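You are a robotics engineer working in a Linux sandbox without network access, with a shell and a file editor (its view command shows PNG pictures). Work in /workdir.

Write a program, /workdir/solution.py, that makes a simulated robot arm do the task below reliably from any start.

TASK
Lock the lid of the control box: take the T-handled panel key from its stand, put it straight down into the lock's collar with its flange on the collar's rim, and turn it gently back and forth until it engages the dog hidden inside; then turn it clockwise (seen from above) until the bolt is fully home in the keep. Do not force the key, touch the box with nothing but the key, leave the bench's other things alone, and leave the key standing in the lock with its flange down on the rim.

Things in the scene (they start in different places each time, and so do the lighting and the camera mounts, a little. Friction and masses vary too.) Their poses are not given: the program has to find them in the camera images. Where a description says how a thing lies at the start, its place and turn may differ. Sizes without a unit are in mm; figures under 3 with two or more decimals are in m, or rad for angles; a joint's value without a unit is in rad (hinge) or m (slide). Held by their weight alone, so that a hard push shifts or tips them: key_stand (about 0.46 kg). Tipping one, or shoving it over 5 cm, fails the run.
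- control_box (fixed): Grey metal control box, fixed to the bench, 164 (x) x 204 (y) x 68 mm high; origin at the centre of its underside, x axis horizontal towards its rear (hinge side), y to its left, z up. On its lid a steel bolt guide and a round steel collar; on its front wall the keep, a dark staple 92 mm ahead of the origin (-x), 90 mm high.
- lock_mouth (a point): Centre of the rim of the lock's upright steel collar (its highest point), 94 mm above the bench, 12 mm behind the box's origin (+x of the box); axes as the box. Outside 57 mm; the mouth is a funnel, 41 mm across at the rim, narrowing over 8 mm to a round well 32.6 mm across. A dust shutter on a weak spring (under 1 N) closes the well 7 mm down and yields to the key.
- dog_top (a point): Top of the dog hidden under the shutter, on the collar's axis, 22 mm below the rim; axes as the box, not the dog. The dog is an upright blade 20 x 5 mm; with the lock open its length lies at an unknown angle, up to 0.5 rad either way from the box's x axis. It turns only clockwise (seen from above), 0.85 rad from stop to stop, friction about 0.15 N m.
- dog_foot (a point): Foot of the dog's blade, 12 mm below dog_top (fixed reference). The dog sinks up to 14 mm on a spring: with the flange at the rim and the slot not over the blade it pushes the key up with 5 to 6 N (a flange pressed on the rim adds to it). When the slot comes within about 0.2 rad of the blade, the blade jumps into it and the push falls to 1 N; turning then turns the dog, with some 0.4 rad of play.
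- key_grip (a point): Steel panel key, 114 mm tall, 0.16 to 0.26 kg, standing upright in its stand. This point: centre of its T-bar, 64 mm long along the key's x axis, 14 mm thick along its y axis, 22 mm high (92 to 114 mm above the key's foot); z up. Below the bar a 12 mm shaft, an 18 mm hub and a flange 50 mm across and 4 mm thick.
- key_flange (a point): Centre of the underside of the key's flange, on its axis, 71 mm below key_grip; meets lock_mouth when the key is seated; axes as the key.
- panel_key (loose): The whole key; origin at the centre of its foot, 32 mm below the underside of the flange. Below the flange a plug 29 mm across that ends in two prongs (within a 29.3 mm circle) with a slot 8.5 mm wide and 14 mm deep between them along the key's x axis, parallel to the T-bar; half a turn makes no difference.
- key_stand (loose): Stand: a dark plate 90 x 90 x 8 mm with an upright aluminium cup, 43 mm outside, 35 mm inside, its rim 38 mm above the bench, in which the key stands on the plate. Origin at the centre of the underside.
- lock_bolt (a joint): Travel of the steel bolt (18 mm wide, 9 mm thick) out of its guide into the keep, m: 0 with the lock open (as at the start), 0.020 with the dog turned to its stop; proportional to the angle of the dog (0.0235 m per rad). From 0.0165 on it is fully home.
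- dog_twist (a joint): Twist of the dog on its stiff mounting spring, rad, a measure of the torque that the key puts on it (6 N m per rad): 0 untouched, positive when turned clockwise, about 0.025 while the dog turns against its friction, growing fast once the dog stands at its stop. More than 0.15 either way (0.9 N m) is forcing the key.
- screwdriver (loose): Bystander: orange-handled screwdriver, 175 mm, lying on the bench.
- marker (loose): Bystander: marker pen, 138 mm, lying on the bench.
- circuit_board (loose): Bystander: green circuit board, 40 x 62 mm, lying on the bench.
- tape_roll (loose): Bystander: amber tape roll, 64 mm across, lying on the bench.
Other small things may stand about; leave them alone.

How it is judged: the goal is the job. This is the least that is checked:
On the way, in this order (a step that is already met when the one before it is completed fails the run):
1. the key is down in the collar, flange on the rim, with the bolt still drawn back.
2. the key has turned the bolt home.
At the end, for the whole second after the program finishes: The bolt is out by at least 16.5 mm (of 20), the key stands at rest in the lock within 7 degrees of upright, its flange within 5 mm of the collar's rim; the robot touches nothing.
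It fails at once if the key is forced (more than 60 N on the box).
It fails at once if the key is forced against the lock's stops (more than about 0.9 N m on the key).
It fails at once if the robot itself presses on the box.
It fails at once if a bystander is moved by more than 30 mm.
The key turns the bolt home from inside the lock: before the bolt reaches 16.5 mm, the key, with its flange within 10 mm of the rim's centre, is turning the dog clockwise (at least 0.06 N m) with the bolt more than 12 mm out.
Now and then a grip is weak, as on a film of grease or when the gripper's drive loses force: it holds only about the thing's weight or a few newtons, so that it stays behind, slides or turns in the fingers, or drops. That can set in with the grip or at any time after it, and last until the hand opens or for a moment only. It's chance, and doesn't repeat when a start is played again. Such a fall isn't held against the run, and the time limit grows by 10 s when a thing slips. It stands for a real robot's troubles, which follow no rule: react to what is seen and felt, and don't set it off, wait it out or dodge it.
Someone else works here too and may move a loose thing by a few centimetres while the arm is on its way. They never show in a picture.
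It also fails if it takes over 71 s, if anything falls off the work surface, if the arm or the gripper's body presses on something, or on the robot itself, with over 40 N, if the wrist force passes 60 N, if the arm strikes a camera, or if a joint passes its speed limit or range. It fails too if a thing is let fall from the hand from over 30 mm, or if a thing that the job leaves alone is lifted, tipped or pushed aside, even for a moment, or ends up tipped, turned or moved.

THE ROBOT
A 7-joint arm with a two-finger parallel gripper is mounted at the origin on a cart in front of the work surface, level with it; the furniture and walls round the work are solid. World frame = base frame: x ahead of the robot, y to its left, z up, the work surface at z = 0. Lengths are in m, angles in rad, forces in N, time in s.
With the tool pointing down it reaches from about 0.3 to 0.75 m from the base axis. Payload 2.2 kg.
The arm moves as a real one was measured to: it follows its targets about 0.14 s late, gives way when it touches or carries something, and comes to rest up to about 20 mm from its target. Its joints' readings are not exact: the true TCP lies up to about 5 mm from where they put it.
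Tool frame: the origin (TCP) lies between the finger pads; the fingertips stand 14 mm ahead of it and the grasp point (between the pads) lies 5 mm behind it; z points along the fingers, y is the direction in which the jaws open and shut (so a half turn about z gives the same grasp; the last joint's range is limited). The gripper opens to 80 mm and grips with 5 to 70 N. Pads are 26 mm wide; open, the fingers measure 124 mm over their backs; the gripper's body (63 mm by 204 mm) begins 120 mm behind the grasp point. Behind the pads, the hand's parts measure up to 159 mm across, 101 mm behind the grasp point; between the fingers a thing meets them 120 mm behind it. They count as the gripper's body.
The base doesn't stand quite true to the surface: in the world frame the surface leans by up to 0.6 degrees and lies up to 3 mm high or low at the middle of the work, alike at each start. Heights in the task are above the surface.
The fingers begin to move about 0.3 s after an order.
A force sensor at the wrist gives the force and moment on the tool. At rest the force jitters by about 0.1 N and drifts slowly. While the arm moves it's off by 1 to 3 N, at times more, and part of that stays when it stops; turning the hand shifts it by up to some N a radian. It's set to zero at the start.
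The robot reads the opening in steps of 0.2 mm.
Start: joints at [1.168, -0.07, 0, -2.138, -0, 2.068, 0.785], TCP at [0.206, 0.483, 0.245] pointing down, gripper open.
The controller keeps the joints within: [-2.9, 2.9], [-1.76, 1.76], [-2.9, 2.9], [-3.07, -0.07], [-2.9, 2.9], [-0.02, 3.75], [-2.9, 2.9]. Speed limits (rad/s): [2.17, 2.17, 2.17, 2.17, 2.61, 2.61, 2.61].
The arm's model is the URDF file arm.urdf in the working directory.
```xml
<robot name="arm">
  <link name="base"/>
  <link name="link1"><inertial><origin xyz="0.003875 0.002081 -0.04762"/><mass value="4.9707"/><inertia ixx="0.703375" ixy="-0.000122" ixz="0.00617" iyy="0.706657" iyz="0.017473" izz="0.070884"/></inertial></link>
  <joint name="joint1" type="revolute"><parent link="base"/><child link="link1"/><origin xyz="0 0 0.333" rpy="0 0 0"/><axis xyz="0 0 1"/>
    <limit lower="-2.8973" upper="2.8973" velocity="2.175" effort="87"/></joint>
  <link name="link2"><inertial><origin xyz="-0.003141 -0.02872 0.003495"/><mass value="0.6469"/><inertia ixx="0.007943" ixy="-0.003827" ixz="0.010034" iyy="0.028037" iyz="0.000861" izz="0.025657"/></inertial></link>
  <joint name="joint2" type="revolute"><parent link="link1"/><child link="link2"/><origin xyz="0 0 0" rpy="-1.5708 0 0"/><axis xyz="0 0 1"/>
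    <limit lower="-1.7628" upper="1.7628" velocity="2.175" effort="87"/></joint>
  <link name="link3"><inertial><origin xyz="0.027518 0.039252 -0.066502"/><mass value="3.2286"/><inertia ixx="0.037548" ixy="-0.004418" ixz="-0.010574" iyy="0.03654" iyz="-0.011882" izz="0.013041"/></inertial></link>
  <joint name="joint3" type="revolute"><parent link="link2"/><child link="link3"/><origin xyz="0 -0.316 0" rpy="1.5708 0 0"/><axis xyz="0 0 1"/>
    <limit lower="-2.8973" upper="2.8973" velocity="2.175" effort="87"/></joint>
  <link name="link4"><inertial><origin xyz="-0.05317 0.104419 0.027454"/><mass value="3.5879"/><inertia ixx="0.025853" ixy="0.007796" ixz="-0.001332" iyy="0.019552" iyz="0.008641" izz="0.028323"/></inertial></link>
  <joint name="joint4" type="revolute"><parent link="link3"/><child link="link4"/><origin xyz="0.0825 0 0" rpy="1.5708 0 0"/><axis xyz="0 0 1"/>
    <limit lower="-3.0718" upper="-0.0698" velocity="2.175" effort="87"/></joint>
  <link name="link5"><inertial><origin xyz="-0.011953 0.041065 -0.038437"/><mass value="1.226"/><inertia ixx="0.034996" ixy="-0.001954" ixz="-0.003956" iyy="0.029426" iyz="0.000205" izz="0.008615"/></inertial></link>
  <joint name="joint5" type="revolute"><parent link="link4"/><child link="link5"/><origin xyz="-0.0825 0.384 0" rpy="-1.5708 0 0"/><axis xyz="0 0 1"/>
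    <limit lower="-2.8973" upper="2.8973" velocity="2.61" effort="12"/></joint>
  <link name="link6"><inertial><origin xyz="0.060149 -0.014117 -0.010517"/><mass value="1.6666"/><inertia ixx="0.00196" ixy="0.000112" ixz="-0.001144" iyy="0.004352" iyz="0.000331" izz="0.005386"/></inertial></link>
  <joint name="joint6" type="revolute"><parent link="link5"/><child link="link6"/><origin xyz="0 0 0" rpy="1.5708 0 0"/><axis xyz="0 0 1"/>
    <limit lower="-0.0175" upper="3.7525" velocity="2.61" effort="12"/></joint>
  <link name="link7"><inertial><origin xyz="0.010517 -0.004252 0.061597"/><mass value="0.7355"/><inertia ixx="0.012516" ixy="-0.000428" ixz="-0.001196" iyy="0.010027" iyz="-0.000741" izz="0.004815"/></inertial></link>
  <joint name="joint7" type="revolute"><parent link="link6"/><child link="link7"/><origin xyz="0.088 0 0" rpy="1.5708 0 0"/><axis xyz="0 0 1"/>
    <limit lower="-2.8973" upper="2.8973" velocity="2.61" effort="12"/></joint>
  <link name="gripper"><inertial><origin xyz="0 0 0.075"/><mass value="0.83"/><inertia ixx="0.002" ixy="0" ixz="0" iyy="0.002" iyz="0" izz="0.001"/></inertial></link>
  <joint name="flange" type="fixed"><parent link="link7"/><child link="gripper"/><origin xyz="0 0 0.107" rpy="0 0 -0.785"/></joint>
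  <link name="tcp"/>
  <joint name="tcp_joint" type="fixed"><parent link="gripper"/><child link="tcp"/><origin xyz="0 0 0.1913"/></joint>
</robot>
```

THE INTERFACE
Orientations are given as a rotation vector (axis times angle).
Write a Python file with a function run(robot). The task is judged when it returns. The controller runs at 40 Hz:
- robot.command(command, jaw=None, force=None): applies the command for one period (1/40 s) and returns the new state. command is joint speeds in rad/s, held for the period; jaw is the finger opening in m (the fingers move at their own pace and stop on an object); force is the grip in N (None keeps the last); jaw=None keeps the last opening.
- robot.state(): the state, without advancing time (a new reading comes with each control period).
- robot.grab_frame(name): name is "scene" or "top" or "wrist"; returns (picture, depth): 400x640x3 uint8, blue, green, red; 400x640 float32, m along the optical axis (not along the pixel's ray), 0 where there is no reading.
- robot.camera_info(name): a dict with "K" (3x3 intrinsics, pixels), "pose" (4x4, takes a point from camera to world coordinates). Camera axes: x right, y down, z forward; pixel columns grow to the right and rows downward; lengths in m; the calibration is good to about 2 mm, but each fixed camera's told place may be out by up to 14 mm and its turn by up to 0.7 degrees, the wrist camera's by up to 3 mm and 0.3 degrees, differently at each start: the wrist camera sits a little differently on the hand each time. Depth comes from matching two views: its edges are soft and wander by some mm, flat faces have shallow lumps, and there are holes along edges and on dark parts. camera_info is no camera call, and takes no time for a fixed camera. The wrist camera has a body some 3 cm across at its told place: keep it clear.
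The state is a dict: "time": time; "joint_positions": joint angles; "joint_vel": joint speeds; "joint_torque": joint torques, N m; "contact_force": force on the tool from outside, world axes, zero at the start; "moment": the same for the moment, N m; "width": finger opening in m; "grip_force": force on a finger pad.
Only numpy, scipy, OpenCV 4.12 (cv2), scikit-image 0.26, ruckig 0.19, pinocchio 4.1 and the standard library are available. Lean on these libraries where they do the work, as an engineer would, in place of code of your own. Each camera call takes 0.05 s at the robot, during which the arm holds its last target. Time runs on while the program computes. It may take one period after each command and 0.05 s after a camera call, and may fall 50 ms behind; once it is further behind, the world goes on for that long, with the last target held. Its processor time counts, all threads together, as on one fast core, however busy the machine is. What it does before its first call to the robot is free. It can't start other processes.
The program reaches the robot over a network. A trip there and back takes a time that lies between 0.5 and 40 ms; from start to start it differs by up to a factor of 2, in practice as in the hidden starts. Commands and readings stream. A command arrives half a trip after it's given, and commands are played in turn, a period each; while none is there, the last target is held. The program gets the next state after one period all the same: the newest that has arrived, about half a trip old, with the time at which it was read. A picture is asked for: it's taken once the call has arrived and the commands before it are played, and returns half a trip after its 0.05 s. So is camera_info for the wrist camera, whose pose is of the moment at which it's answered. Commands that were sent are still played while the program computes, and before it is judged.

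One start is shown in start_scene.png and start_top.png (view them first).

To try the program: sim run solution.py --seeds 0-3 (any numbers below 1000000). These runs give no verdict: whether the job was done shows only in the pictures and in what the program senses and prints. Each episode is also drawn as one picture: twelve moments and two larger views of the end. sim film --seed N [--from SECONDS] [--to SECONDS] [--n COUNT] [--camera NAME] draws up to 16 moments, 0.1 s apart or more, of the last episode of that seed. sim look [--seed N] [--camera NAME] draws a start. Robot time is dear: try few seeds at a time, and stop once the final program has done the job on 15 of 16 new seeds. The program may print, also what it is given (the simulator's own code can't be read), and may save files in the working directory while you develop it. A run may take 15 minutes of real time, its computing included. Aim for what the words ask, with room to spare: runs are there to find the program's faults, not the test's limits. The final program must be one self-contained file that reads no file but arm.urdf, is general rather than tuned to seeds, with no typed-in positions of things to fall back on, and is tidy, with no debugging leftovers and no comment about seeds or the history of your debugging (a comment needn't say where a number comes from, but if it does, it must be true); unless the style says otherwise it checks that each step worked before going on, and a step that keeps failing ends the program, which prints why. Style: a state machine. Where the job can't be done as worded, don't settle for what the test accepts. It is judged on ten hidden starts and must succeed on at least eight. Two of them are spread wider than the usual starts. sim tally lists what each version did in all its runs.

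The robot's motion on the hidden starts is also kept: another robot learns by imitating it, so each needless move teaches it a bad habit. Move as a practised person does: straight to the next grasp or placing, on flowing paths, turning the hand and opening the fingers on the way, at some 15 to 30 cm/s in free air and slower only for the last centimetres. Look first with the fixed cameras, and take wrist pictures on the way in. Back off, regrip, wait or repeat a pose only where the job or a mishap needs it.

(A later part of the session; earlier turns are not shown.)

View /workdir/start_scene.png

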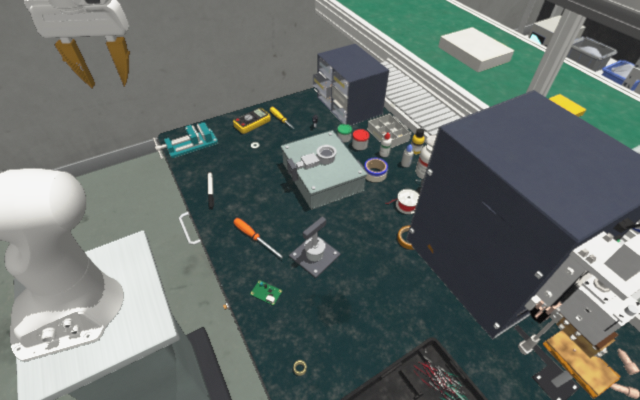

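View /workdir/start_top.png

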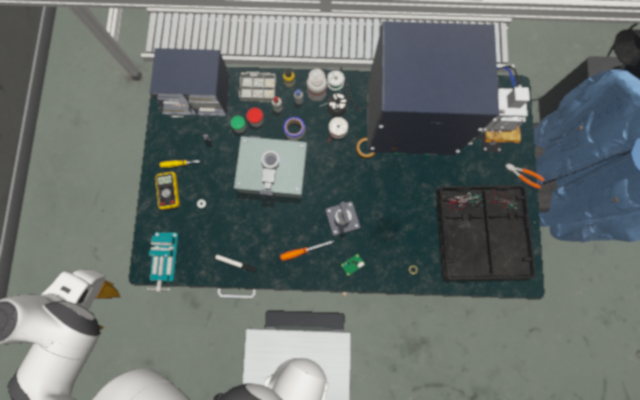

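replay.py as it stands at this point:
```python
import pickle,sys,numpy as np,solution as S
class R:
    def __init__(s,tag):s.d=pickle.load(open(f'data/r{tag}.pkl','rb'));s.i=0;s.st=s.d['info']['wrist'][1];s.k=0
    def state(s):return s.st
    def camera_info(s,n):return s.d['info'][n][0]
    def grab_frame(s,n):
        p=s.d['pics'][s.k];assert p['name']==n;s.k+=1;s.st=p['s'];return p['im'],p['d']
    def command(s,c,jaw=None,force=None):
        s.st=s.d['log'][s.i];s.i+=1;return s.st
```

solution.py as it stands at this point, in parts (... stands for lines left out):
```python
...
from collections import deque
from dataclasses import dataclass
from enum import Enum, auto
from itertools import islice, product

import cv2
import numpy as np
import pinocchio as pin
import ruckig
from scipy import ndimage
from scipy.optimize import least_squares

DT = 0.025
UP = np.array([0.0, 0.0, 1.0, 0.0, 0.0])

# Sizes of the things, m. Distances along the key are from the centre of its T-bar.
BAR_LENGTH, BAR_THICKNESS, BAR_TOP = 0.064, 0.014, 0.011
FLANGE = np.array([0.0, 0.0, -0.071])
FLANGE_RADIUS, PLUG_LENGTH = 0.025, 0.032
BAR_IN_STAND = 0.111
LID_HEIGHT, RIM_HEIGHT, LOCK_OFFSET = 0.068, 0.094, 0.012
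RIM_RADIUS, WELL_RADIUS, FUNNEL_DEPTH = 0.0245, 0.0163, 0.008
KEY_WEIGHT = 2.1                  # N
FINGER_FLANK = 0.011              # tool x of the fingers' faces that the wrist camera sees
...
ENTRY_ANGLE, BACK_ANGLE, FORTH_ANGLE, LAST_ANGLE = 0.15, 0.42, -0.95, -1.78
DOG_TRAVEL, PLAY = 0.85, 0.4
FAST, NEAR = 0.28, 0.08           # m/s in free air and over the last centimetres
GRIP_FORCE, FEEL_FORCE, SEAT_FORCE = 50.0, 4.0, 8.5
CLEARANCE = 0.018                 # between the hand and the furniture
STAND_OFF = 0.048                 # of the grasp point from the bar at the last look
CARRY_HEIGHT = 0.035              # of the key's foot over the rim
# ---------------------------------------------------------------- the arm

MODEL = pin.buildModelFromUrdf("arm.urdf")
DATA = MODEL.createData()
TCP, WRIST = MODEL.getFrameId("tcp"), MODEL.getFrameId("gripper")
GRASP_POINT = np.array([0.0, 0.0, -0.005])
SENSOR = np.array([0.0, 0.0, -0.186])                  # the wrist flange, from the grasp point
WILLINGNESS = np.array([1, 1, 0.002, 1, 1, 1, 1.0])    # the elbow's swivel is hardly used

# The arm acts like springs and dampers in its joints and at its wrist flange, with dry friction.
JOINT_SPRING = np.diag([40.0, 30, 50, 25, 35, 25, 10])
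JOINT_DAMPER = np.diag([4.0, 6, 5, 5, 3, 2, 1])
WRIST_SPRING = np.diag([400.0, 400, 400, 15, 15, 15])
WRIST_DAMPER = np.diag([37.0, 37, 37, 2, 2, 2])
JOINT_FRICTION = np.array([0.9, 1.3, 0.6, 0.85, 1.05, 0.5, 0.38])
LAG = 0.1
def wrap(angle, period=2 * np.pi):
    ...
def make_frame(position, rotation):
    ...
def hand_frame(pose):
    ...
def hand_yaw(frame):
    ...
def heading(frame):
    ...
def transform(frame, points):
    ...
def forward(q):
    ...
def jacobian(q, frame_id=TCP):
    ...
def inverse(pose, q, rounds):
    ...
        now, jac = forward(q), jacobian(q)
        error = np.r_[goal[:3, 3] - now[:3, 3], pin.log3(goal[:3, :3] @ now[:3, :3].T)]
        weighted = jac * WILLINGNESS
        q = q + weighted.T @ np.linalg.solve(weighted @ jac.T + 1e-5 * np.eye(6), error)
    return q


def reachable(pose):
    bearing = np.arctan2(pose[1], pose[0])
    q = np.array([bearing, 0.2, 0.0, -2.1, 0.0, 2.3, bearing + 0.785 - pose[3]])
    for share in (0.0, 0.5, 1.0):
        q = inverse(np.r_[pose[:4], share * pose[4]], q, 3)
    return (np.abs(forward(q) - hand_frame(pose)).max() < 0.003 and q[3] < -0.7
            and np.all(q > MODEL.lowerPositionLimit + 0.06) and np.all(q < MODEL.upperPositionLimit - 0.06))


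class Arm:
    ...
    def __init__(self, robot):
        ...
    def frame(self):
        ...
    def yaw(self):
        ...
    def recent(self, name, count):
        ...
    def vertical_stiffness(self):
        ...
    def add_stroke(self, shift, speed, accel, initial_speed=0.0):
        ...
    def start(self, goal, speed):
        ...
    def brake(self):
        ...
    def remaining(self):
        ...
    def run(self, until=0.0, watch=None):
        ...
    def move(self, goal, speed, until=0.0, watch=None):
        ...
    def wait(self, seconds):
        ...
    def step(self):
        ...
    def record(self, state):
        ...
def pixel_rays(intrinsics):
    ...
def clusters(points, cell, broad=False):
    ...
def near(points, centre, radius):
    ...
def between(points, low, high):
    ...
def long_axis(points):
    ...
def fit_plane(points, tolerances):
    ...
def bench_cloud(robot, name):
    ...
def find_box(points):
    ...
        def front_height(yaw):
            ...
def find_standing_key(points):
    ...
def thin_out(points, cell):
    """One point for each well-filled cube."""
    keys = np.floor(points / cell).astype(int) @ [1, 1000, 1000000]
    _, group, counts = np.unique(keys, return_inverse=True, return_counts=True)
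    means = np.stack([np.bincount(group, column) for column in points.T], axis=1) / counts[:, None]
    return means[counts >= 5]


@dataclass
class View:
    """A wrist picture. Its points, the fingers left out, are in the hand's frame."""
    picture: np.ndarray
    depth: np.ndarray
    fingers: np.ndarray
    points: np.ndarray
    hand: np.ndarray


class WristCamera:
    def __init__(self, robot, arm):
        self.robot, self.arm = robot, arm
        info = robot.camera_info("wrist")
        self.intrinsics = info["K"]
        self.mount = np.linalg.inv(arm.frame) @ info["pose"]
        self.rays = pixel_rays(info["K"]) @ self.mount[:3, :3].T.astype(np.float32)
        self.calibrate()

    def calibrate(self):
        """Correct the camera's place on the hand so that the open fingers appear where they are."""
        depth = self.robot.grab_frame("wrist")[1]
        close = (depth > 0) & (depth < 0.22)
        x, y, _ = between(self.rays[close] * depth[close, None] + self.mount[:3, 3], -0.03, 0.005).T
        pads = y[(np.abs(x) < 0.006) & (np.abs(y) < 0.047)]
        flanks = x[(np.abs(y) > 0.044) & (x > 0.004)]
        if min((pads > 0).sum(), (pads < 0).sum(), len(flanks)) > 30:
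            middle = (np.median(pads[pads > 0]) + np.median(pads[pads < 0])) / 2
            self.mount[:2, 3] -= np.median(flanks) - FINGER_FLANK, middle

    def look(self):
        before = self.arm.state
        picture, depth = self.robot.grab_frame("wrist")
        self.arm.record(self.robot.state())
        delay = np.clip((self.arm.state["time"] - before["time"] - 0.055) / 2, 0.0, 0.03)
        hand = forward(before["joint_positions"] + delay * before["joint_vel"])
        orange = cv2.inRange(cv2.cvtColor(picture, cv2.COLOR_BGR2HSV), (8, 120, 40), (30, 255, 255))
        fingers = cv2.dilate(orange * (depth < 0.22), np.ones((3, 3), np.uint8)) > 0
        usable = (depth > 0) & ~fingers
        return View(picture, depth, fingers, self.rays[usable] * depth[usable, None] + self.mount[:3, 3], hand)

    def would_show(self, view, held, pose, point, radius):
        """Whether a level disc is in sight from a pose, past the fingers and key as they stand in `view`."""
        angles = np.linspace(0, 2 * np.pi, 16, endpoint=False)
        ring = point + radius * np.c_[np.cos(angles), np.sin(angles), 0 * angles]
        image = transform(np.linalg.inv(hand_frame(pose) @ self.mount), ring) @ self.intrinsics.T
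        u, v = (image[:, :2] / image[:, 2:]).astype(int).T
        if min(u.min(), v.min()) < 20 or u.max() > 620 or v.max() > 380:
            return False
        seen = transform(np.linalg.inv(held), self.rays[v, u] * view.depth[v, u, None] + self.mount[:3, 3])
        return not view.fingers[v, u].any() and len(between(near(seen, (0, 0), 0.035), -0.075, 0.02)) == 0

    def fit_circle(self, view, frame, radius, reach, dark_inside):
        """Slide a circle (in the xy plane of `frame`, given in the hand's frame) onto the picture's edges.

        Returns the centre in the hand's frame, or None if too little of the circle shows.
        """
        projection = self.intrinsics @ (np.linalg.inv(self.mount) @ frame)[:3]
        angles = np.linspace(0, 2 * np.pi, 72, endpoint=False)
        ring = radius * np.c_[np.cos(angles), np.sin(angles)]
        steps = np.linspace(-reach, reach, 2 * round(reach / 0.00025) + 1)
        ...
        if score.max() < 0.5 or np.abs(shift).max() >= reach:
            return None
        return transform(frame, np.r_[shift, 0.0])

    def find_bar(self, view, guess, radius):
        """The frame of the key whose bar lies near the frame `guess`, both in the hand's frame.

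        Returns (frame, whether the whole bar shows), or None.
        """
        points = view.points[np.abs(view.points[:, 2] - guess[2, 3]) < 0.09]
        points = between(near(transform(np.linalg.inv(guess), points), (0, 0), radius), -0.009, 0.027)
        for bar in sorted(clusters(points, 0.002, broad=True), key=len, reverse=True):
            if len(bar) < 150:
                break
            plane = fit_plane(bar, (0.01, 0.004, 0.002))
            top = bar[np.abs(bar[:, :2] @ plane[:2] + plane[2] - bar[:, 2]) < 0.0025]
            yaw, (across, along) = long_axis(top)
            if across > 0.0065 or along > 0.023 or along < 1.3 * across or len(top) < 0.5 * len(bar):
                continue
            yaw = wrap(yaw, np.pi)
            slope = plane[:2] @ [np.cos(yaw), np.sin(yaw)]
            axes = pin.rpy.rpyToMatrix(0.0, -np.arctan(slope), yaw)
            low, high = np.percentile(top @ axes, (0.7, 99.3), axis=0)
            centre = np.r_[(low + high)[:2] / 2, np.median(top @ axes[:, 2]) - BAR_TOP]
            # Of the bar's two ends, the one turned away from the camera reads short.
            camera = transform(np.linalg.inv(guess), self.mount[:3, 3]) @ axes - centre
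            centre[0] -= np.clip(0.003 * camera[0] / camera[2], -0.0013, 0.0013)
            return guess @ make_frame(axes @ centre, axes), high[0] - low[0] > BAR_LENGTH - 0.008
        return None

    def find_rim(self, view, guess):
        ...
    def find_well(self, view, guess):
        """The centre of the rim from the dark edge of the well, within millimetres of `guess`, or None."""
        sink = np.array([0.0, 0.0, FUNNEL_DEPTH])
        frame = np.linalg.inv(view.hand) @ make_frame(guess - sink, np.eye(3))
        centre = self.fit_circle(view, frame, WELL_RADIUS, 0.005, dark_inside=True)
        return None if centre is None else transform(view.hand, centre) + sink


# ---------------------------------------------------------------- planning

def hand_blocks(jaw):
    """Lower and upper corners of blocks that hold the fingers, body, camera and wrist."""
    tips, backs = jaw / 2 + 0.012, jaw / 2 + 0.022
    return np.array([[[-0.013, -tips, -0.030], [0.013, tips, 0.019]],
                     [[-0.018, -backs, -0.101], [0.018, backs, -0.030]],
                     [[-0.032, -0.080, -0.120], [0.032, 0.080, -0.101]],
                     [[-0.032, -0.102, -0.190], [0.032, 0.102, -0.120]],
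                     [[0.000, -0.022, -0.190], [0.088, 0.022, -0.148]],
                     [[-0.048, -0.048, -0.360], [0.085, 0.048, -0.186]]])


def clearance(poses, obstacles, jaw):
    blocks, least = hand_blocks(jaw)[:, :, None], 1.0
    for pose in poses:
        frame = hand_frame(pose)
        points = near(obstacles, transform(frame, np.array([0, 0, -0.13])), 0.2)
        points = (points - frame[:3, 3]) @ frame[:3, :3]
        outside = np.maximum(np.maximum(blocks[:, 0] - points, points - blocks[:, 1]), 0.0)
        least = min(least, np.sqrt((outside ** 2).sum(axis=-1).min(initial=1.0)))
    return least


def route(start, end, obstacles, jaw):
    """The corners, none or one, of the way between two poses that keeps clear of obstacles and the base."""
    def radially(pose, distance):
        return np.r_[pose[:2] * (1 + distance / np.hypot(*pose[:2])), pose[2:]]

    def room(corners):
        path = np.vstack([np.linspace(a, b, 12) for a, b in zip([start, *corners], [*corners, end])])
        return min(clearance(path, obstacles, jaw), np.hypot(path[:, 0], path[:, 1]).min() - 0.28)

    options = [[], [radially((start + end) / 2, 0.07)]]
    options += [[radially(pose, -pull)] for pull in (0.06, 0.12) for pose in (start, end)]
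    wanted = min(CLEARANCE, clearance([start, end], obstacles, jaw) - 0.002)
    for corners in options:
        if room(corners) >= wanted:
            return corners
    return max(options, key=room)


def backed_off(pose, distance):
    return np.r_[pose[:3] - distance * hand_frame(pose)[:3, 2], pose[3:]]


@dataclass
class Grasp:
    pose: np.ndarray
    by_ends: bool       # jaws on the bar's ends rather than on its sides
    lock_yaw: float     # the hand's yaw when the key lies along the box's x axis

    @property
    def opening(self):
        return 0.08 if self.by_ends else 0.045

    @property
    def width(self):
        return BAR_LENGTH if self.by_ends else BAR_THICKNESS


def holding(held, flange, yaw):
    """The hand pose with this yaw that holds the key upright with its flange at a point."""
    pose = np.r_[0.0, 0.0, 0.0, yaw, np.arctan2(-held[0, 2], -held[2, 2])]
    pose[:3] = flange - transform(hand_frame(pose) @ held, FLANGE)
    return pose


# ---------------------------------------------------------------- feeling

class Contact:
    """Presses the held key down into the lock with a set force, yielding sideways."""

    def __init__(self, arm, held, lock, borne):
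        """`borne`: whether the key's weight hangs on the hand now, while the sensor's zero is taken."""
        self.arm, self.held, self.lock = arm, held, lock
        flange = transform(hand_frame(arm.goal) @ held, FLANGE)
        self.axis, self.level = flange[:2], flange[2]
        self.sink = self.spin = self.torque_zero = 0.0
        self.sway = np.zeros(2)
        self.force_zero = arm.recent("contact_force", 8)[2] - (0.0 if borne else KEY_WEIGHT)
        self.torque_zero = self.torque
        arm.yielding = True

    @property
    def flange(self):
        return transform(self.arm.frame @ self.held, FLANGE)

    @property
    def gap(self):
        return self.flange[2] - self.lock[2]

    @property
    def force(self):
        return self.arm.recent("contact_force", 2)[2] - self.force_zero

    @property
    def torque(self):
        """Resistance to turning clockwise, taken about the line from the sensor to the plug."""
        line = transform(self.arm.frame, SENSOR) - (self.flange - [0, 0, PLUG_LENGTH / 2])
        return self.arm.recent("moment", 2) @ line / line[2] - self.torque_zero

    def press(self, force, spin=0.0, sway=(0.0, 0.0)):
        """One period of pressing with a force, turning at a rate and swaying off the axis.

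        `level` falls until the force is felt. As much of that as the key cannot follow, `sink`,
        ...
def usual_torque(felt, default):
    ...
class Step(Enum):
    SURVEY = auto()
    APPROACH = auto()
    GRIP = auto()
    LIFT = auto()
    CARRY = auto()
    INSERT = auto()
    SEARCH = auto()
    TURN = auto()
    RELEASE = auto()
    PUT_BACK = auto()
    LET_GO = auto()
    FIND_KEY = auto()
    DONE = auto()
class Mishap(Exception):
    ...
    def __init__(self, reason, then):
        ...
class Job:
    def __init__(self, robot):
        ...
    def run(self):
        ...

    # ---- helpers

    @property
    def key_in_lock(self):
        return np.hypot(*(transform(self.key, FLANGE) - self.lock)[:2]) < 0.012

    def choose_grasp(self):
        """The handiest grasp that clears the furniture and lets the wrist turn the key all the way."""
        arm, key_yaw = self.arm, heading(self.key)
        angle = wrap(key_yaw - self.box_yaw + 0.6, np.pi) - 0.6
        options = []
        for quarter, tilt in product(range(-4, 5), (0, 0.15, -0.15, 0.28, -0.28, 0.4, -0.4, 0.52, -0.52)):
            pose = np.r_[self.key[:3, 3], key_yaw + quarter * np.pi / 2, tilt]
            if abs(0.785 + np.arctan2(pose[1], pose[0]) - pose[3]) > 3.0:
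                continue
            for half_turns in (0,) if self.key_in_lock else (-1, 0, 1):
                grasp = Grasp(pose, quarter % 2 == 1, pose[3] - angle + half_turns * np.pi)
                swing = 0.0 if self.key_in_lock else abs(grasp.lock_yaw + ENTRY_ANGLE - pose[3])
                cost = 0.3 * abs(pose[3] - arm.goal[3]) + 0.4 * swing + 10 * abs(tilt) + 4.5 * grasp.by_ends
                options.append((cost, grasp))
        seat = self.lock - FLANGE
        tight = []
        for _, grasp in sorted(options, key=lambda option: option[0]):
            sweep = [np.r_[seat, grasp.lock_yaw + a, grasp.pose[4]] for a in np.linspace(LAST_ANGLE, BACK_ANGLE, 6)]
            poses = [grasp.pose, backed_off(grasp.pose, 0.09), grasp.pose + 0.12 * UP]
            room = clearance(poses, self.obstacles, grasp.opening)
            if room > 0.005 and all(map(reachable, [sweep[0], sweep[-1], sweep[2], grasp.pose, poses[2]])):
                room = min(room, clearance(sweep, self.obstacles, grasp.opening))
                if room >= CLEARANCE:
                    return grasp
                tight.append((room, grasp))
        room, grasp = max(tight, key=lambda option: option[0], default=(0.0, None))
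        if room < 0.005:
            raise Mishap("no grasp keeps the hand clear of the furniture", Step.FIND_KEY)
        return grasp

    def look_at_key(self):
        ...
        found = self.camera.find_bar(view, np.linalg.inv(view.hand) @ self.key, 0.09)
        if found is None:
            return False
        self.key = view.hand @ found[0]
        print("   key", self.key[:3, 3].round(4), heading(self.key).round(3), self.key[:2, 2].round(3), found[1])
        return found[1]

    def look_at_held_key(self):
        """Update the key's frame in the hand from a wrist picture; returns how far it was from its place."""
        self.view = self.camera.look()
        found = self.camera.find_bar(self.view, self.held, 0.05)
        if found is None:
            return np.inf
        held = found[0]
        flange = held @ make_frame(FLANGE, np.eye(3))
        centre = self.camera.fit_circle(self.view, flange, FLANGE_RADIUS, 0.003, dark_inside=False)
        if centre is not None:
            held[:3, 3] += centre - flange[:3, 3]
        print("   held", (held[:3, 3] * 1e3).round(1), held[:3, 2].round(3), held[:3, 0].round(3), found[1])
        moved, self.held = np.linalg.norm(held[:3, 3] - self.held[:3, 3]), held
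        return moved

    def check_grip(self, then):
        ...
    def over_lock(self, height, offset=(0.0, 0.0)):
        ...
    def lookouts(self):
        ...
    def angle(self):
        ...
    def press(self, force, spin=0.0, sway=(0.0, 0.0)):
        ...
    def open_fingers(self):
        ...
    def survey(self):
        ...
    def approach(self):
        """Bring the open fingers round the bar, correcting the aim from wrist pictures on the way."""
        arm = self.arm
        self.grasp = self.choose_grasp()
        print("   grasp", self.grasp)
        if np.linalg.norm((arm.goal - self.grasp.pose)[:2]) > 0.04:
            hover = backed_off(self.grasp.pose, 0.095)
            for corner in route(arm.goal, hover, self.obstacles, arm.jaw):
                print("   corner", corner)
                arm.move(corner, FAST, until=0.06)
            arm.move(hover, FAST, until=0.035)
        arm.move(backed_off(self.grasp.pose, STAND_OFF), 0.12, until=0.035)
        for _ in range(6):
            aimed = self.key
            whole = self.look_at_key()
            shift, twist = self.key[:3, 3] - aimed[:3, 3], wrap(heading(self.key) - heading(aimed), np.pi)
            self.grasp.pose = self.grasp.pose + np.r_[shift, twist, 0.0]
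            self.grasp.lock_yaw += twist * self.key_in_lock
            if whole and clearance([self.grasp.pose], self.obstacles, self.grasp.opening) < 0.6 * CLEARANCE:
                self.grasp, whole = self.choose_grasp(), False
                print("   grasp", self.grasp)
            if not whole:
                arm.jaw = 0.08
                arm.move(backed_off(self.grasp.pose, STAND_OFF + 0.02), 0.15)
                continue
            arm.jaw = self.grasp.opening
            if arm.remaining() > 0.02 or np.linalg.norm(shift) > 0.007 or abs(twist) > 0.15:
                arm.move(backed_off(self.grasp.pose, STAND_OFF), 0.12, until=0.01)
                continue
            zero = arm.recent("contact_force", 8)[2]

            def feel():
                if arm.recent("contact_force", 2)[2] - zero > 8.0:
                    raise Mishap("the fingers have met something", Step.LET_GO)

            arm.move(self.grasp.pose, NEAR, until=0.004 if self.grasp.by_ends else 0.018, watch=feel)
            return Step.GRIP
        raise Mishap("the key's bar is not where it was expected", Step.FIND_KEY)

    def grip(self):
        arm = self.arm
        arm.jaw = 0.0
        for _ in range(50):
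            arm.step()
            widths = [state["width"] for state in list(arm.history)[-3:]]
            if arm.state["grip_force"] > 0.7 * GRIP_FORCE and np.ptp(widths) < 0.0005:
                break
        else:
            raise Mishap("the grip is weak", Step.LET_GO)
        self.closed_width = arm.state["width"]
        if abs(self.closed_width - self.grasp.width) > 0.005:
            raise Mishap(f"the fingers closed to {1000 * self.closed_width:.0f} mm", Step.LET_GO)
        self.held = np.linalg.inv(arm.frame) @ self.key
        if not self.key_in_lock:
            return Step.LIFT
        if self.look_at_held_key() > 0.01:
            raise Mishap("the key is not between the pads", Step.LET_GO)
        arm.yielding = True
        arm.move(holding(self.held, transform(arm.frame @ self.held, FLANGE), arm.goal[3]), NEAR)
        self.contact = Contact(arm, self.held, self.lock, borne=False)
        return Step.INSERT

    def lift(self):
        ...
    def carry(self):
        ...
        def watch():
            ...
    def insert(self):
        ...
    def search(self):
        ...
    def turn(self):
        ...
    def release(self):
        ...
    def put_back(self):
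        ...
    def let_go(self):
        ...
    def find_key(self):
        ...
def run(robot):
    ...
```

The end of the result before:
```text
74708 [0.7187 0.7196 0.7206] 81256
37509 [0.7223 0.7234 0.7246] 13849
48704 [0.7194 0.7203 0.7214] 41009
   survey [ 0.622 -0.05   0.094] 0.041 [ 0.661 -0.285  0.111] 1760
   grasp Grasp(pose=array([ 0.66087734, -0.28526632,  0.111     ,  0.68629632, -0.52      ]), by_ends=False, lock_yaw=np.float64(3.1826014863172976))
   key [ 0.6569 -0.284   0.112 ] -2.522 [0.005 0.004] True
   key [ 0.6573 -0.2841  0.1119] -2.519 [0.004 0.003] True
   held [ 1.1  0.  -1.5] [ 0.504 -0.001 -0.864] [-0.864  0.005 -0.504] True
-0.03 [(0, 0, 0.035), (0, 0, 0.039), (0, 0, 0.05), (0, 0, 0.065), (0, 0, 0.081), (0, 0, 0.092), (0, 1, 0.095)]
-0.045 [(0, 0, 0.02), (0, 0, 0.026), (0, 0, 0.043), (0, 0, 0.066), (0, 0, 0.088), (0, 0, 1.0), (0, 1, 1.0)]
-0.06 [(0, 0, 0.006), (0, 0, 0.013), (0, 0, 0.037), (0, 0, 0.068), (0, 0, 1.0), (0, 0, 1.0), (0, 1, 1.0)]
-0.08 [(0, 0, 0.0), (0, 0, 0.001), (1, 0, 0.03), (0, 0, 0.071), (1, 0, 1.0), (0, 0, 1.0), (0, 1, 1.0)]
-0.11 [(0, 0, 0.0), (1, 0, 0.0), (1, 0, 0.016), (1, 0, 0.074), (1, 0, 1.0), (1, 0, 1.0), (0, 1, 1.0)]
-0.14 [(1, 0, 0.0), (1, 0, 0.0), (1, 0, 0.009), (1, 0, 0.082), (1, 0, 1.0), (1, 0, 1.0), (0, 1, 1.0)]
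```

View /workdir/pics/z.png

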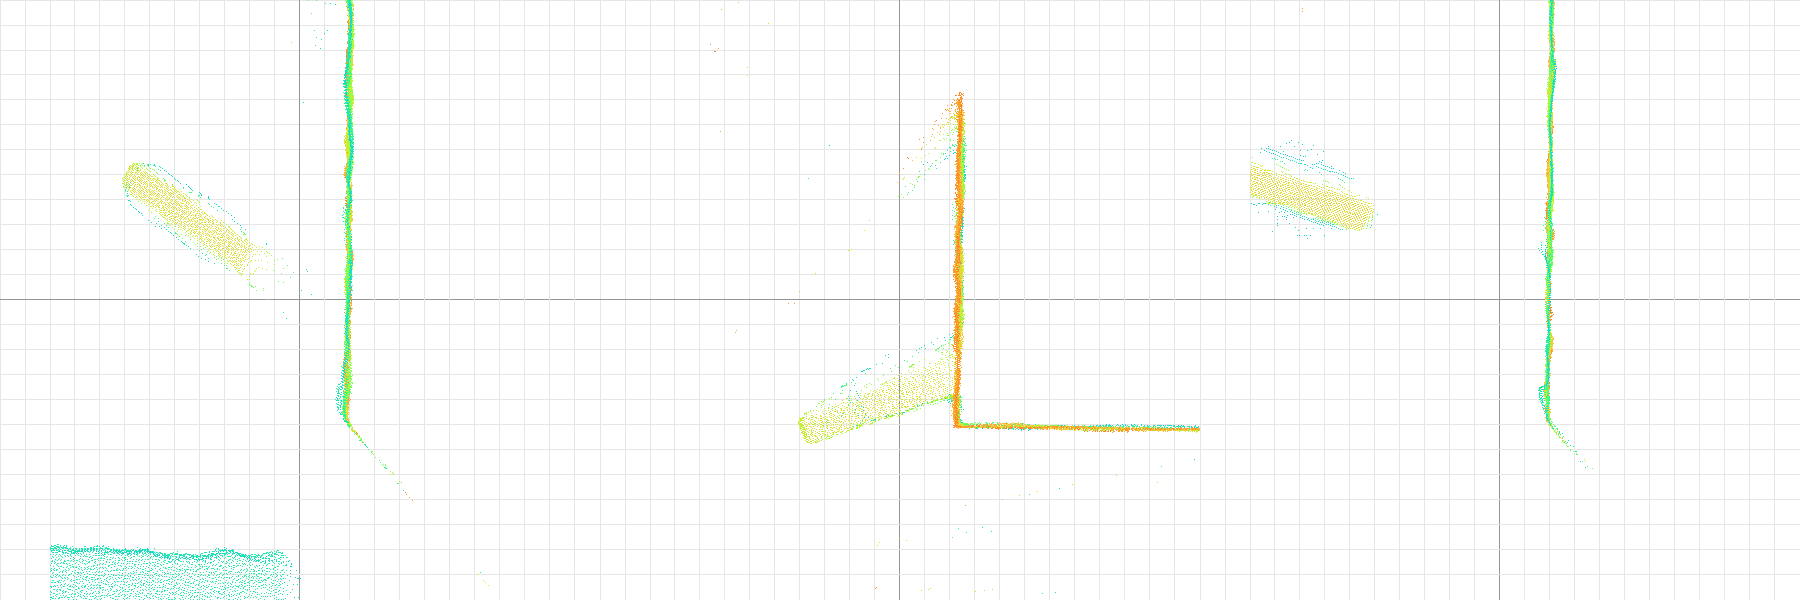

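```bash
cd /workdir; python3 - <<'E'
s=open('solution.py').read()
def sub(a,b,c=1):
    global s
    assert a in s,a
    s=s.replace(a,b)
def span(a,b,new):
    global s
    i=s.index(a);j=s.index(b,i);s=s[:i]+new+s[j:]
sub("from scipy.optimize import least_squares\n","from scipy.optimize import least_squares\nfrom scipy.spatial import cKDTree\n")
sub("0.002, 1, 1, 1, 1.0]","0.01, 1, 1, 1, 1.0]")
sub("< 0.003 and q[3] < -0.7\n","< 0.003 and q[3] < -0.7 and abs(q[4]) < 1.1\n")
span("def clearance(","def route(",'''def clearance(poses, obstacles, jaw):
    """The least room round the hand over some poses. The fingertips, aimed by eye, need a centimetre less."""
    blocks, least = hand_blocks(jaw)[:, :, None], 1.0
    for pose in poses:
        frame = hand_frame(pose)
        points = near(obstacles, transform(frame, np.array([0, 0, -0.13])), 0.2)
        points = (points - frame[:3, 3]) @ frame[:3, :3]
        excess = np.maximum(blocks[:, 0] - points, points - blocks[:, 1])
        distance = np.linalg.norm(np.maximum(excess, 0), axis=-1) + np.minimum(excess.max(axis=-1), 0)
        distance[:2] += 0.01
        least = distance.min(initial=least)
    return least


''')
span("@dataclass\nclass Grasp","def holding(",'''@dataclass
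class Grasp:
    pose: np.ndarray
    by_ends: bool           # jaws on the bar's ends rather than on its sides
    skew: float             # how far the closing jaws swivel the key in its stand
    lock_yaw: float = 0.0   # the hand's yaw when the key lies along the box's x axis
    room: float = 0.0

    @property
    def opening(self):
        return 0.08 if self.by_ends else 0.048 + 0.012 * abs(self.skew)

    @property
    def width(self):
        return BAR_LENGTH if self.by_ends else BAR_THICKNESS

    def clearance(self, obstacles):
        poses = [self.pose, backed_off(self.pose, 0.09), self.pose + 0.12 * UP]
        return clearance(poses, obstacles, self.opening)


def choose_grasp(key, lock, box_yaw, in_lock, present_yaw, obstacles):
    """The handiest grasp that clears the furniture and lets the wrist turn the key all the way, or None."""
    place = key[:3, 3]
    can_swivel = not in_lock and len(near(obstacles, place, BAR_LENGTH / 2 + 0.005)) == 0
    angle = wrap(heading(key) - box_yaw + 0.6, np.pi) - 0.6
    options = []
    for quarter, tilt, skew in product(range(-4, 5), TILTS, SKEWS if can_swivel else [0.0]):
        yaw, by_ends = heading(key) + quarter * np.pi / 2 + skew, quarter % 2 == 1
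        if abs(0.785 + np.arctan2(place[1], place[0]) - yaw) > 3.0 or (by_ends and skew):
            continue
        for half_turns in [0] if in_lock else [-1, 0, 1]:
            lock_yaw = yaw - skew - angle + half_turns * np.pi
            if -1.0 < 0.785 + np.arctan2(lock[1], lock[0]) - lock_yaw + 1.5 < 2.8 or in_lock:
                cost = (0.3 * abs(yaw - present_yaw) + 0.4 * abs(lock_yaw + ENTRY_ANGLE - yaw) * (not in_lock)
                        + 12 * abs(tilt) + 5 * abs(skew) + 4 * by_ends)
                options.append((cost, Grasp(np.r_[place, yaw, tilt], by_ends, skew, lock_yaw)))
    best = None
    for _, grasp in sorted(options, key=lambda option: option[0]):
        least = 0.0 if best is None else min(best.room + 0.003, CLEARANCE)
        if clearance([grasp.pose], obstacles, grasp.opening) < least:
            continue
        sweep = [np.r_[lock - FLANGE, grasp.lock_yaw + a, grasp.pose[4]]
                 for a in np.linspace(LAST_ANGLE, BACK_ANGLE, 6)]
        if not all(map(reachable, [grasp.pose, sweep[0], sweep[-1], sweep[3], grasp.pose + 0.12 * UP])):
            continue
        grasp.room = min(grasp.clearance(obstacles), clearance(sweep, obstacles, grasp.opening))
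        if grasp.room >= least:
            best = grasp
            if grasp.room >= CLEARANCE:
                break
    return best


''')
sub("            if -1.0 < 0.785 + np.arctan2(lock[1], lock[0]) - lock_yaw + 1.5 < 2.8 or in_lock:\n                cost = (0.3 * abs(yaw - present_yaw) + 0.4 * abs(lock_yaw + ENTRY_ANGLE - yaw) * (not in_lock)\n                        + 12 * abs(tilt) + 5 * abs(skew) + 4 * by_ends)\n                options.append((cost, Grasp(np.r_[place, yaw, tilt], by_ends, skew, lock_yaw)))\n",
"""            if max(abs(last_joint(lock, lock_yaw + a)) for a in (BACK_ANGLE, LAST_ANGLE)) < 3.0:
                cost = (0.3 * abs(yaw - present_yaw) + 0.4 * abs(lock_yaw + ENTRY_ANGLE - yaw) * (not in_lock)
                        + 12 * abs(tilt) + 5 * abs(skew) + 4 * by_ends)
                options.append((cost, Grasp(np.r_[place, yaw, tilt], by_ends, skew, lock_yaw)))
""")
sub("abs(0.785 + np.arctan2(place[1], place[0]) - yaw) > 3.0","abs(last_joint(place, yaw)) > 3.0")
sub('''def reachable(pose):
    bearing = np.arctan2(pose[1], pose[0])
    q = np.array([bearing, 0.2, 0.0, -2.1, 0.0, 2.3, bearing + 0.785 - pose[3]])''','''def last_joint(place, yaw):
    """The last joint's angle for an upright hand."""
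    return np.arctan2(place[1], place[0]) + 0.785 - yaw


def reachable(pose):
    q = np.array([np.arctan2(pose[1], pose[0]), 0.2, 0.0, -2.1, 0.0, 2.3, last_joint(pose, pose[3])])''')
sub("# ---------------------------------------------------------------- planning\n","""# ---------------------------------------------------------------- planning

TILTS = (0.0, 0.12, -0.12, 0.22, -0.22, 0.32, -0.32, 0.42, -0.42)
SKEWS = (0.0, 0.25, -0.25, 0.5, -0.5, 0.7, -0.7)

""")
span("    def choose_grasp(self)","    def look_at_held_key",'''    def plan_grasp(self):
        grasp = choose_grasp(self.key, self.lock, self.box_yaw, self.key_in_lock, self.arm.goal[3], self.obstacles)
        if grasp is None:
            raise Mishap("no grasp keeps the hand clear of the furniture", Step.FIND_KEY)
        print("   grasp", grasp)
        self.grasp, self.arm.jaw = grasp, grasp.opening

    def look_at_key(self):
        """Update the standing key's frame from a wrist picture; returns the length of bar that showed.

        The obstacles, placed by the less exact fixed cameras, are shifted onto what the picture shows of them.
        """
        view = self.camera.look()
        tall = between(transform(view.hand, view.points[::97]), 0.14, 0.4)
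        tree = cKDTree(self.obstacles)
        shift = np.zeros(3)
        for _ in range(4):
            distance, index = tree.query(tall - shift, distance_upper_bound=0.03)
            paired = np.isfinite(distance)
            if paired.sum() > 15:
                shift[:2] = np.median(tall[paired] - self.obstacles[index[paired]], axis=0)[:2]
        self.obstacles = self.obstacles + shift
        found = self.camera.find_bar(view, np.linalg.inv(view.hand) @ self.key, 0.09)
        if found is None:
            return 0.0
        self.key = view.hand @ found[0]
        print("   key", self.key[:3, 3].round(4), heading(self.key).round(3), self.key[:2, 2].round(3), round(found[1], 4), shift.round(4))
        return found[1]

''')
sub("high[0] - low[0] > BAR_LENGTH - 0.008","high[0] - low[0]")
sub("Returns (frame, whether the whole bar shows), or None.","Returns (frame, length of bar that shows), or None.")
sub("held[:3, 0].round(3), found[1])","held[:3, 0].round(3), round(found[1], 4))")
sub('''        self.grasp = self.choose_grasp()
        print("   grasp", self.grasp)
        if np''','''        self.plan_grasp()
        if np''')
sub("for _ in range(6):\n            aimed","for attempt in range(6):\n            aimed")
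sub("whole = self.look_at_key()\n","whole = self.look_at_key() > BAR_LENGTH - 0.008 - 0.003 * attempt\n")
span("            if whole and clearance(","            if arm.remaining() > 0.02",'''            if whole and self.grasp.clearance(self.obstacles) < min(self.grasp.room, CLEARANCE) - 0.006:
                self.plan_grasp()
                whole = False
            if not whole:
                arm.move(backed_off(self.grasp.pose, STAND_OFF + 0.02), 0.15)
                continue
''')
sub("self.held = np.linalg.inv(arm.frame) @ self.key\n","swivel = make_frame(np.zeros(3), pin.rpy.rpyToMatrix(0, 0, self.grasp.skew))\n        self.key = self.key @ swivel\n        self.held = np.linalg.inv(arm.frame) @ self.key\n")
open('solution.py','w').write(s)
E
cat > plantest.py <<'E'
from replay import *
import time
j=S.Job(R('74708'));j.survey();O=j.obstacles;rng=np.random.default_rng(0)
def track(q,a,b,step):
    n=max(2,int(max(np.linalg.norm((b-a)[:3])/.28,abs(b-a)[3:].max()/step)/.025));mx=0;lim=9
    for p in np.linspace(a,b,n+1)[1:]:
        q2=S.inverse(p,q,2);mx=max(mx,abs(q2-q).max()/.025);q=q2;lim=min(lim,(q-S.MODEL.lowerPositionLimit).min(),(S.MODEL.upperPositionLimit-q).min())
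    return q,mx,lim
for k in range(60):
    kx=rng.uniform(.6,.695) if k<45 else rng.uniform(.33,.5);ky=rng.uniform(-.36,-.12);yaw=rng.uniform(-1.57,1.57);lock=np.r_[rng.uniform(.42,.67),rng.uniform(max(-.06,ky+.2),.24),.094];by=rng.uniform(-.7,.7)
    key=S.make_frame([kx,ky,.111],S.pin.rpy.rpyToMatrix(0,0,yaw));t=time.process_time();g=S.choose_grasp(key,lock,by,False,1.168,O);t=time.process_time()-t
    if g is None:print(f'{kx:.3f} {ky:.2f} {yaw:.2f} NONE',lock,t);continue
    h=S.backed_off(g.pose,.095);up=g.pose+.12*S.UP;ov=np.r_[lock[:2],up[2],g.lock_yaw+.15,g.pose[4]]
    t1=time.process_time();c1=S.route(j.arm.goal,h,O,g.opening);c2=S.route(up,ov,O,.012);t1=time.process_time()-t1
    path=[j.arm.goal,*c1,h,g.pose,up,*c2,ov];q=j.arm.q_ref;M=0;L=9
    room=S.clearance(np.vstack([np.linspace(a,b,30) for a,b in zip(path,path[1:])]),O,.03)
    for a,b in zip(path,path[1:]):q,m,l=track(q,a,b,1.5);M=max(M,m);L=min(L,l)
    M2=0;path=[ov]+[np.r_[lock-S.FLANGE,g.lock_yaw+a,g.pose[4]] for a in(.15,.42,-1.78)]
    for a,b in zip(path,path[1:]):q,m,l=track(q,a,b,.55);M2=max(M2,m);L=min(L,l)
    print(f'{kx:.3f} {ky:.2f} {yaw:5.2f} | yaw {g.pose[3]:5.2f} tilt {g.pose[4]:5.2f} skew {g.skew:5.2f} ends {int(g.by_ends)} ly {g.lock_yaw:5.2f} room {g.room:.3f} path {room:.3f} via {len(c1)}{len(c2)} vmax {M:.1f} {M2:.1f} lim {L:.2f} t {t:.2f} {t1:.2f}')
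E
OMP_NUM_THREADS=1 python3 plantest.py
```

```text
   survey [ 0.622 -0.05   0.094] 0.041 [ 0.661 -0.285  0.111] 1760
0.661 -0.30 -1.44 | yaw  0.13 tilt -0.32 skew  0.00 ends 1 ly  2.15 room 0.019 path 0.017 via 00 vmax 1.2 1.0 lim 0.30 t 0.12 0.00
0.658 -0.18  0.14 | yaw  3.28 tilt  0.12 skew  0.00 ends 0 ly  2.45 room 0.026 path 0.024 via 00 vmax 1.3 0.7 lim 0.06 t 0.01 0.00
0.681 -0.35  0.72 | yaw  0.22 tilt -0.42 skew -0.50 ends 0 ly  3.20 room 0.016 path 0.016 via 01 vmax 1.6 0.7 lim 0.39 t 0.15 0.02
0.628 -0.26 -1.48 | yaw  3.23 tilt  0.00 skew  0.00 ends 1 ly  1.78 room 0.034 path 0.034 via 00 vmax 1.4 0.8 lim 0.05 t 0.03 0.00
0.658 -0.27  1.56 | yaw  3.13 tilt  0.12 skew  0.00 ends 1 ly  1.78 room 0.031 path 0.029 via 00 vmax 1.4 0.7 lim 0.10 t 0.06 0.00
0.665 -0.27 -1.15 | yaw  2.70 tilt  0.32 skew  0.70 ends 0 ly  2.88 room 0.023 path 0.022 via 00 vmax 1.1 1.0 lim 0.55 t 0.10 0.00
0.646 -0.15  1.36 | yaw  1.61 tilt  0.00 skew  0.25 ends 0 ly  2.89 room 0.025 path 0.025 via 00 vmax 1.0 0.7 lim 0.65 t 0.01 0.00
0.656 -0.28 -0.34 | yaw  2.80 tilt  0.22 skew  0.00 ends 0 ly  0.17 room 0.025 path 0.020 via 00 vmax 2.2 0.7 lim 0.45 t 0.04 0.00
0.608 -0.16  0.90 | yaw  0.65 tilt  0.00 skew -0.25 ends 0 ly  2.52 room 0.021 path 0.021 via 00 vmax 1.1 0.7 lim 0.60 t 0.01 0.00
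0.632 -0.32 -0.16 | yaw  2.99 tilt  0.00 skew  0.00 ends 0 ly  2.51 room 0.026 path 0.026 via 00 vmax 1.3 0.7 lim 0.21 t 0.01 0.01
0.638 -0.31 -1.29 | yaw  2.56 tilt  0.22 skew  0.70 ends 0 ly  0.24 room 0.021 path 0.019 via 01 vmax 2.3 0.7 lim 0.56 t 0.12 0.02
0.619 -0.13 -0.42 | yaw -0.42 tilt  0.00 skew  0.00 ends 0 ly  0.60 room 0.033 path 0.032 via 00 vmax 0.9 0.8 lim 0.56 t 0.01 0.00
0.642 -0.13 -0.00 | yaw -0.00 tilt  0.00 skew  0.00 ends 0 ly  0.69 room 0.021 path 0.021 via 00 vmax 0.9 0.7 lim 0.66 t 0.01 0.00
0.690 -0.25 0.81 NONE [0.54435567 0.1036939  0.094     ] 0.027010549999999967
0.639 -0.18  0.66 | yaw  0.41 tilt -0.22 skew -0.25 ends 0 ly  0.32 room 0.019 path 0.018 via 00 vmax 0.8 0.7 lim 0.38 t 0.02 0.00
0.688 -0.13 -1.52 | yaw  1.62 tilt  0.00 skew  0.00 ends 0 ly  0.64 room 0.026 path 0.026 via 00 vmax 1.2 0.7 lim 0.62 t 0.01 0.00
0.614 -0.13  1.22 | yaw  1.22 tilt  0.00 skew  0.00 ends 0 ly  2.77 room 0.025 path 0.025 via 00 vmax 1.1 0.7 lim 0.63 t 0.01 0.00
0.676 -0.14 -0.73 | yaw  2.41 tilt  0.00 skew  0.00 ends 0 ly  0.60 room 0.029 path 0.029 via 00 vmax 2.0 0.7 lim 0.68 t 0.01 0.00
0.604 -0.18  0.36 | yaw  0.36 tilt  0.00 skew  0.00 ends 0 ly  2.46 room 0.019 path 0.019 via 00 vmax 1.2 0.8 lim 0.59 t 0.01 0.00
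0.672 -0.24  1.35 | yaw  2.92 tilt  0.22 skew  0.00 ends 1 ly  0.96 room 0.028 path 0.027 via 00 vmax 1.7 0.7 lim 0.38 t 0.04 0.00
0.633 -0.26  1.46 | yaw  3.03 tilt  0.00 skew  0.00 ends 1 ly  1.21 room 0.030 path 0.030 via 00 vmax 2.0 0.7 lim 0.25 t 0.03 0.00
0.684 -0.31 -1.18 | yaw  0.39 tilt -0.42 skew  0.00 ends 1 ly  1.65 room 0.012 path 0.011 via 00 vmax 0.9 1.4 lim 0.34 t 0.03 0.00
0.677 -0.23 -0.66 | yaw  2.48 tilt  0.32 skew  0.00 ends 0 ly  3.32 room 0.022 path 0.022 via 00 vmax 1.0 1.0 lim 0.11 t 0.03 0.00
0.691 -0.27  0.17 | yaw  0.17 tilt -0.42 skew  0.00 ends 0 ly  2.65 room 0.005 path 0.000 via 01 vmax 1.6 0.8 lim 0.42 t 0.02 0.01
0.639 -0.14 -1.43 | yaw  1.71 tilt  0.00 skew  0.00 ends 0 ly  0.46 room 0.036 path 0.036 via 00 vmax 1.6 0.7 lim 0.59 t 0.01 0.00
0.601 -0.27 -1.32 | yaw  2.32 tilt  0.00 skew  0.50 ends 0 ly  0.28 room 0.019 path 0.019 via 01 vmax 1.9 0.7 lim 0.54 t 0.03 0.01
0.690 -0.33  1.15 | yaw  2.72 tilt  0.42 skew  0.00 ends 1 ly  1.47 room 0.008 path 0.006 via 00 vmax 1.6 0.7 lim 0.48 t 0.04 0.00
0.646 -0.13  0.87 | yaw  1.37 tilt  0.00 skew  0.50 ends 0 ly  0.51 room 0.024 path 0.024 via 00 vmax 1.2 0.8 lim 0.61 t 0.02 0.00
0.684 -0.24 -0.49 | yaw  2.65 tilt  0.32 skew  0.00 ends 0 ly  2.70 room 0.017 path 0.017 via 00 vmax 1.1 0.9 lim 0.65 t 0.02 0.00
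0.684 -0.17  0.53 | yaw  2.10 tilt  0.12 skew  0.00 ends 1 ly  1.92 room 0.030 path 0.027 via 00 vmax 0.9 0.7 lim 0.70 t 0.04 0.00
0.682 -0.30 -1.13 | yaw  0.44 tilt -0.42 skew  0.00 ends 1 ly  1.10 room 0.010 path 0.010 via 01 vmax 1.5 1.3 lim 0.41 t 0.02 0.01
0.638 -0.14  0.19 | yaw  0.19 tilt  0.00 skew  0.00 ends 0 ly  0.04 room 0.027 path 0.027 via 00 vmax 0.9 0.7 lim 0.21 t 0.01 0.00
0.650 -0.34  1.51 | yaw  3.08 tilt  0.12 skew  0.00 ends 1 ly  1.95 room 0.038 path 0.037 via 00 vmax 1.5 0.7 lim 0.05 t 0.04 0.01
0.693 -0.22 -0.57 | yaw  2.58 tilt  0.32 skew  0.00 ends 0 ly  2.71 room 0.015 path 0.013 via 00 vmax 1.0 0.9 lim 0.41 t 0.02 0.00
0.655 -0.22  1.45 | yaw  3.02 tilt  0.12 skew  0.00 ends 1 ly  1.91 room 0.034 path 0.034 via 00 vmax 1.3 0.8 lim 0.30 t 0.05 0.00
0.617 -0.27 -1.37 | yaw  2.47 tilt  0.12 skew  0.70 ends 0 ly  2.99 room 0.028 path 0.025 via 00 vmax 1.0 0.7 lim 0.16 t 0.05 0.00
0.683 -0.25  1.30 | yaw  2.87 tilt  0.32 skew  0.00 ends 1 ly  1.05 room 0.021 path 0.022 via 00 vmax 2.0 0.7 lim 0.41 t 0.02 0.00
0.607 -0.34  1.16 | yaw  0.66 tilt  0.00 skew -0.50 ends 0 ly  2.67 room 0.020 path 0.020 via 01 vmax 1.7 0.7 lim 0.51 t 0.02 0.02
0.664 -0.28  0.66 | yaw  3.10 tilt  0.12 skew -0.70 ends 0 ly  0.41 room 0.026 path 0.023 via 00 vmax 2.0 0.7 lim 0.11 t 0.05 0.00
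0.609 -0.22 -0.95 | yaw  2.19 tilt  0.00 skew  0.00 ends 0 ly  0.68 room 0.020 path 0.020 via 00 vmax 1.6 0.7 lim 0.57 t 0.01 0.00
0.617 -0.13  0.94 | yaw  0.94 tilt  0.00 skew  0.00 ends 0 ly  0.14 room 0.025 path 0.025 via 00 vmax 1.0 0.7 lim 0.11 t 0.01 0.00
0.662 -0.14 -1.37 | yaw  1.78 tilt  0.00 skew  0.00 ends 0 ly  2.90 room 0.024 path 0.024 via 00 vmax 1.0 0.7 lim 0.56 t 0.01 0.00
0.694 -0.17 -0.05 | yaw  2.85 tilt  0.22 skew -0.25 ends 0 ly  2.56 room 0.023 path 0.022 via 00 vmax 1.1 0.7 lim 0.60 t 0.02 0.00
0.667 -0.17  0.94 | yaw  2.51 tilt  0.12 skew  0.00 ends 1 ly  1.19 room 0.037 path 0.037 via 00 vmax 1.3 0.7 lim 0.67 t 0.03 0.00
0.634 -0.26  0.13 | yaw  3.02 tilt  0.00 skew -0.25 ends 0 ly  2.44 room 0.028 path 0.028 via 00 vmax 1.3 0.8 lim 0.26 t 0.01 0.00
0.457 -0.16 -1.13 | yaw  2.01 tilt  0.00 skew  0.00 ends 0 ly  0.67 room 1.000 path 1.000 via 00 vmax 1.4 0.7 lim 0.42 t 0.01 0.00
0.473 -0.26  1.51 | yaw  1.51 tilt  0.00 skew  0.00 ends 0 ly  0.35 room 1.000 path 0.090 via 00 vmax 1.2 0.7 lim 0.40 t 0.01 0.00
0.485 -0.25  1.14 | yaw  1.14 tilt  0.00 skew  0.00 ends 0 ly  0.37 room 1.000 path 1.000 via 00 vmax 1.1 0.7 lim 0.42 t 0.01 0.00
0.427 -0.34 -0.34 | yaw  2.80 tilt  0.00 skew  0.00 ends 0 ly  3.04 room 1.000 path 1.000 via 00 vmax 1.4 0.8 lim 0.21 t 0.01 0.00
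0.402 -0.22 -1.18 | yaw  1.96 tilt  0.00 skew  0.00 ends 0 ly  0.45 room 1.000 path 1.000 via 00 vmax 1.5 0.7 lim 0.31 t 0.01 0.00
0.482 -0.22 -1.44 | yaw  1.70 tilt  0.00 skew  0.00 ends 0 ly  0.46 room 1.000 path 1.000 via 00 vmax 1.4 0.7 lim 0.42 t 0.01 0.00
0.420 -0.16  1.56 | yaw  1.56 tilt  0.00 skew  0.00 ends 0 ly  2.99 room 1.000 path 1.000 via 00 vmax 1.1 0.7 lim 0.36 t 0.01 0.00
0.458 -0.25  0.28 | yaw  0.28 tilt  0.00 skew  0.00 ends 0 ly  2.83 room 1.000 path 1.000 via 00 vmax 1.1 0.8 lim 0.38 t 0.01 0.00
0.362 -0.15  0.20 | yaw  0.20 tilt  0.00 skew  0.00 ends 0 ly  2.56 room 1.000 path 1.000 via 00 vmax 1.2 0.7 lim 0.28 t 0.01 0.00
0.448 -0.28 -1.02 | yaw  2.12 tilt  0.00 skew  0.00 ends 0 ly  2.90 room 1.000 path 1.000 via 00 vmax 1.1 0.7 lim 0.36 t 0.01 0.00
0.490 -0.31  0.04 | yaw  0.04 tilt  0.00 skew  0.00 ends 0 ly  0.54 room 1.000 path 1.000 via 00 vmax 0.8 0.9 lim 0.40 t 0.01 0.00
0.464 -0.23 -0.87 | yaw  2.27 tilt  0.00 skew  0.00 ends 0 ly  0.30 room 1.000 path 1.000 via 00 vmax 1.9 0.7 lim 0.40 t 0.01 0.00
0.452 -0.20  0.35 | yaw  0.35 tilt  0.00 skew  0.00 ends 0 ly  0.10 room 1.000 path 1.000 via 00 vmax 0.8 0.8 lim 0.31 t 0.01 0.00
0.397 -0.12  1.33 | yaw  1.33 tilt  0.00 skew  0.00 ends 0 ly  0.27 room 1.000 path 1.000 via 00 vmax 1.5 0.8 lim 0.24 t 0.01 0.00
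0.353 -0.28  0.68 | yaw  0.68 tilt  0.00 skew  0.00 ends 0 ly  2.78 room 1.000 path 1.000 via 10 vmax 1.1 0.7 lim 0.36 t 0.01 0.00
```

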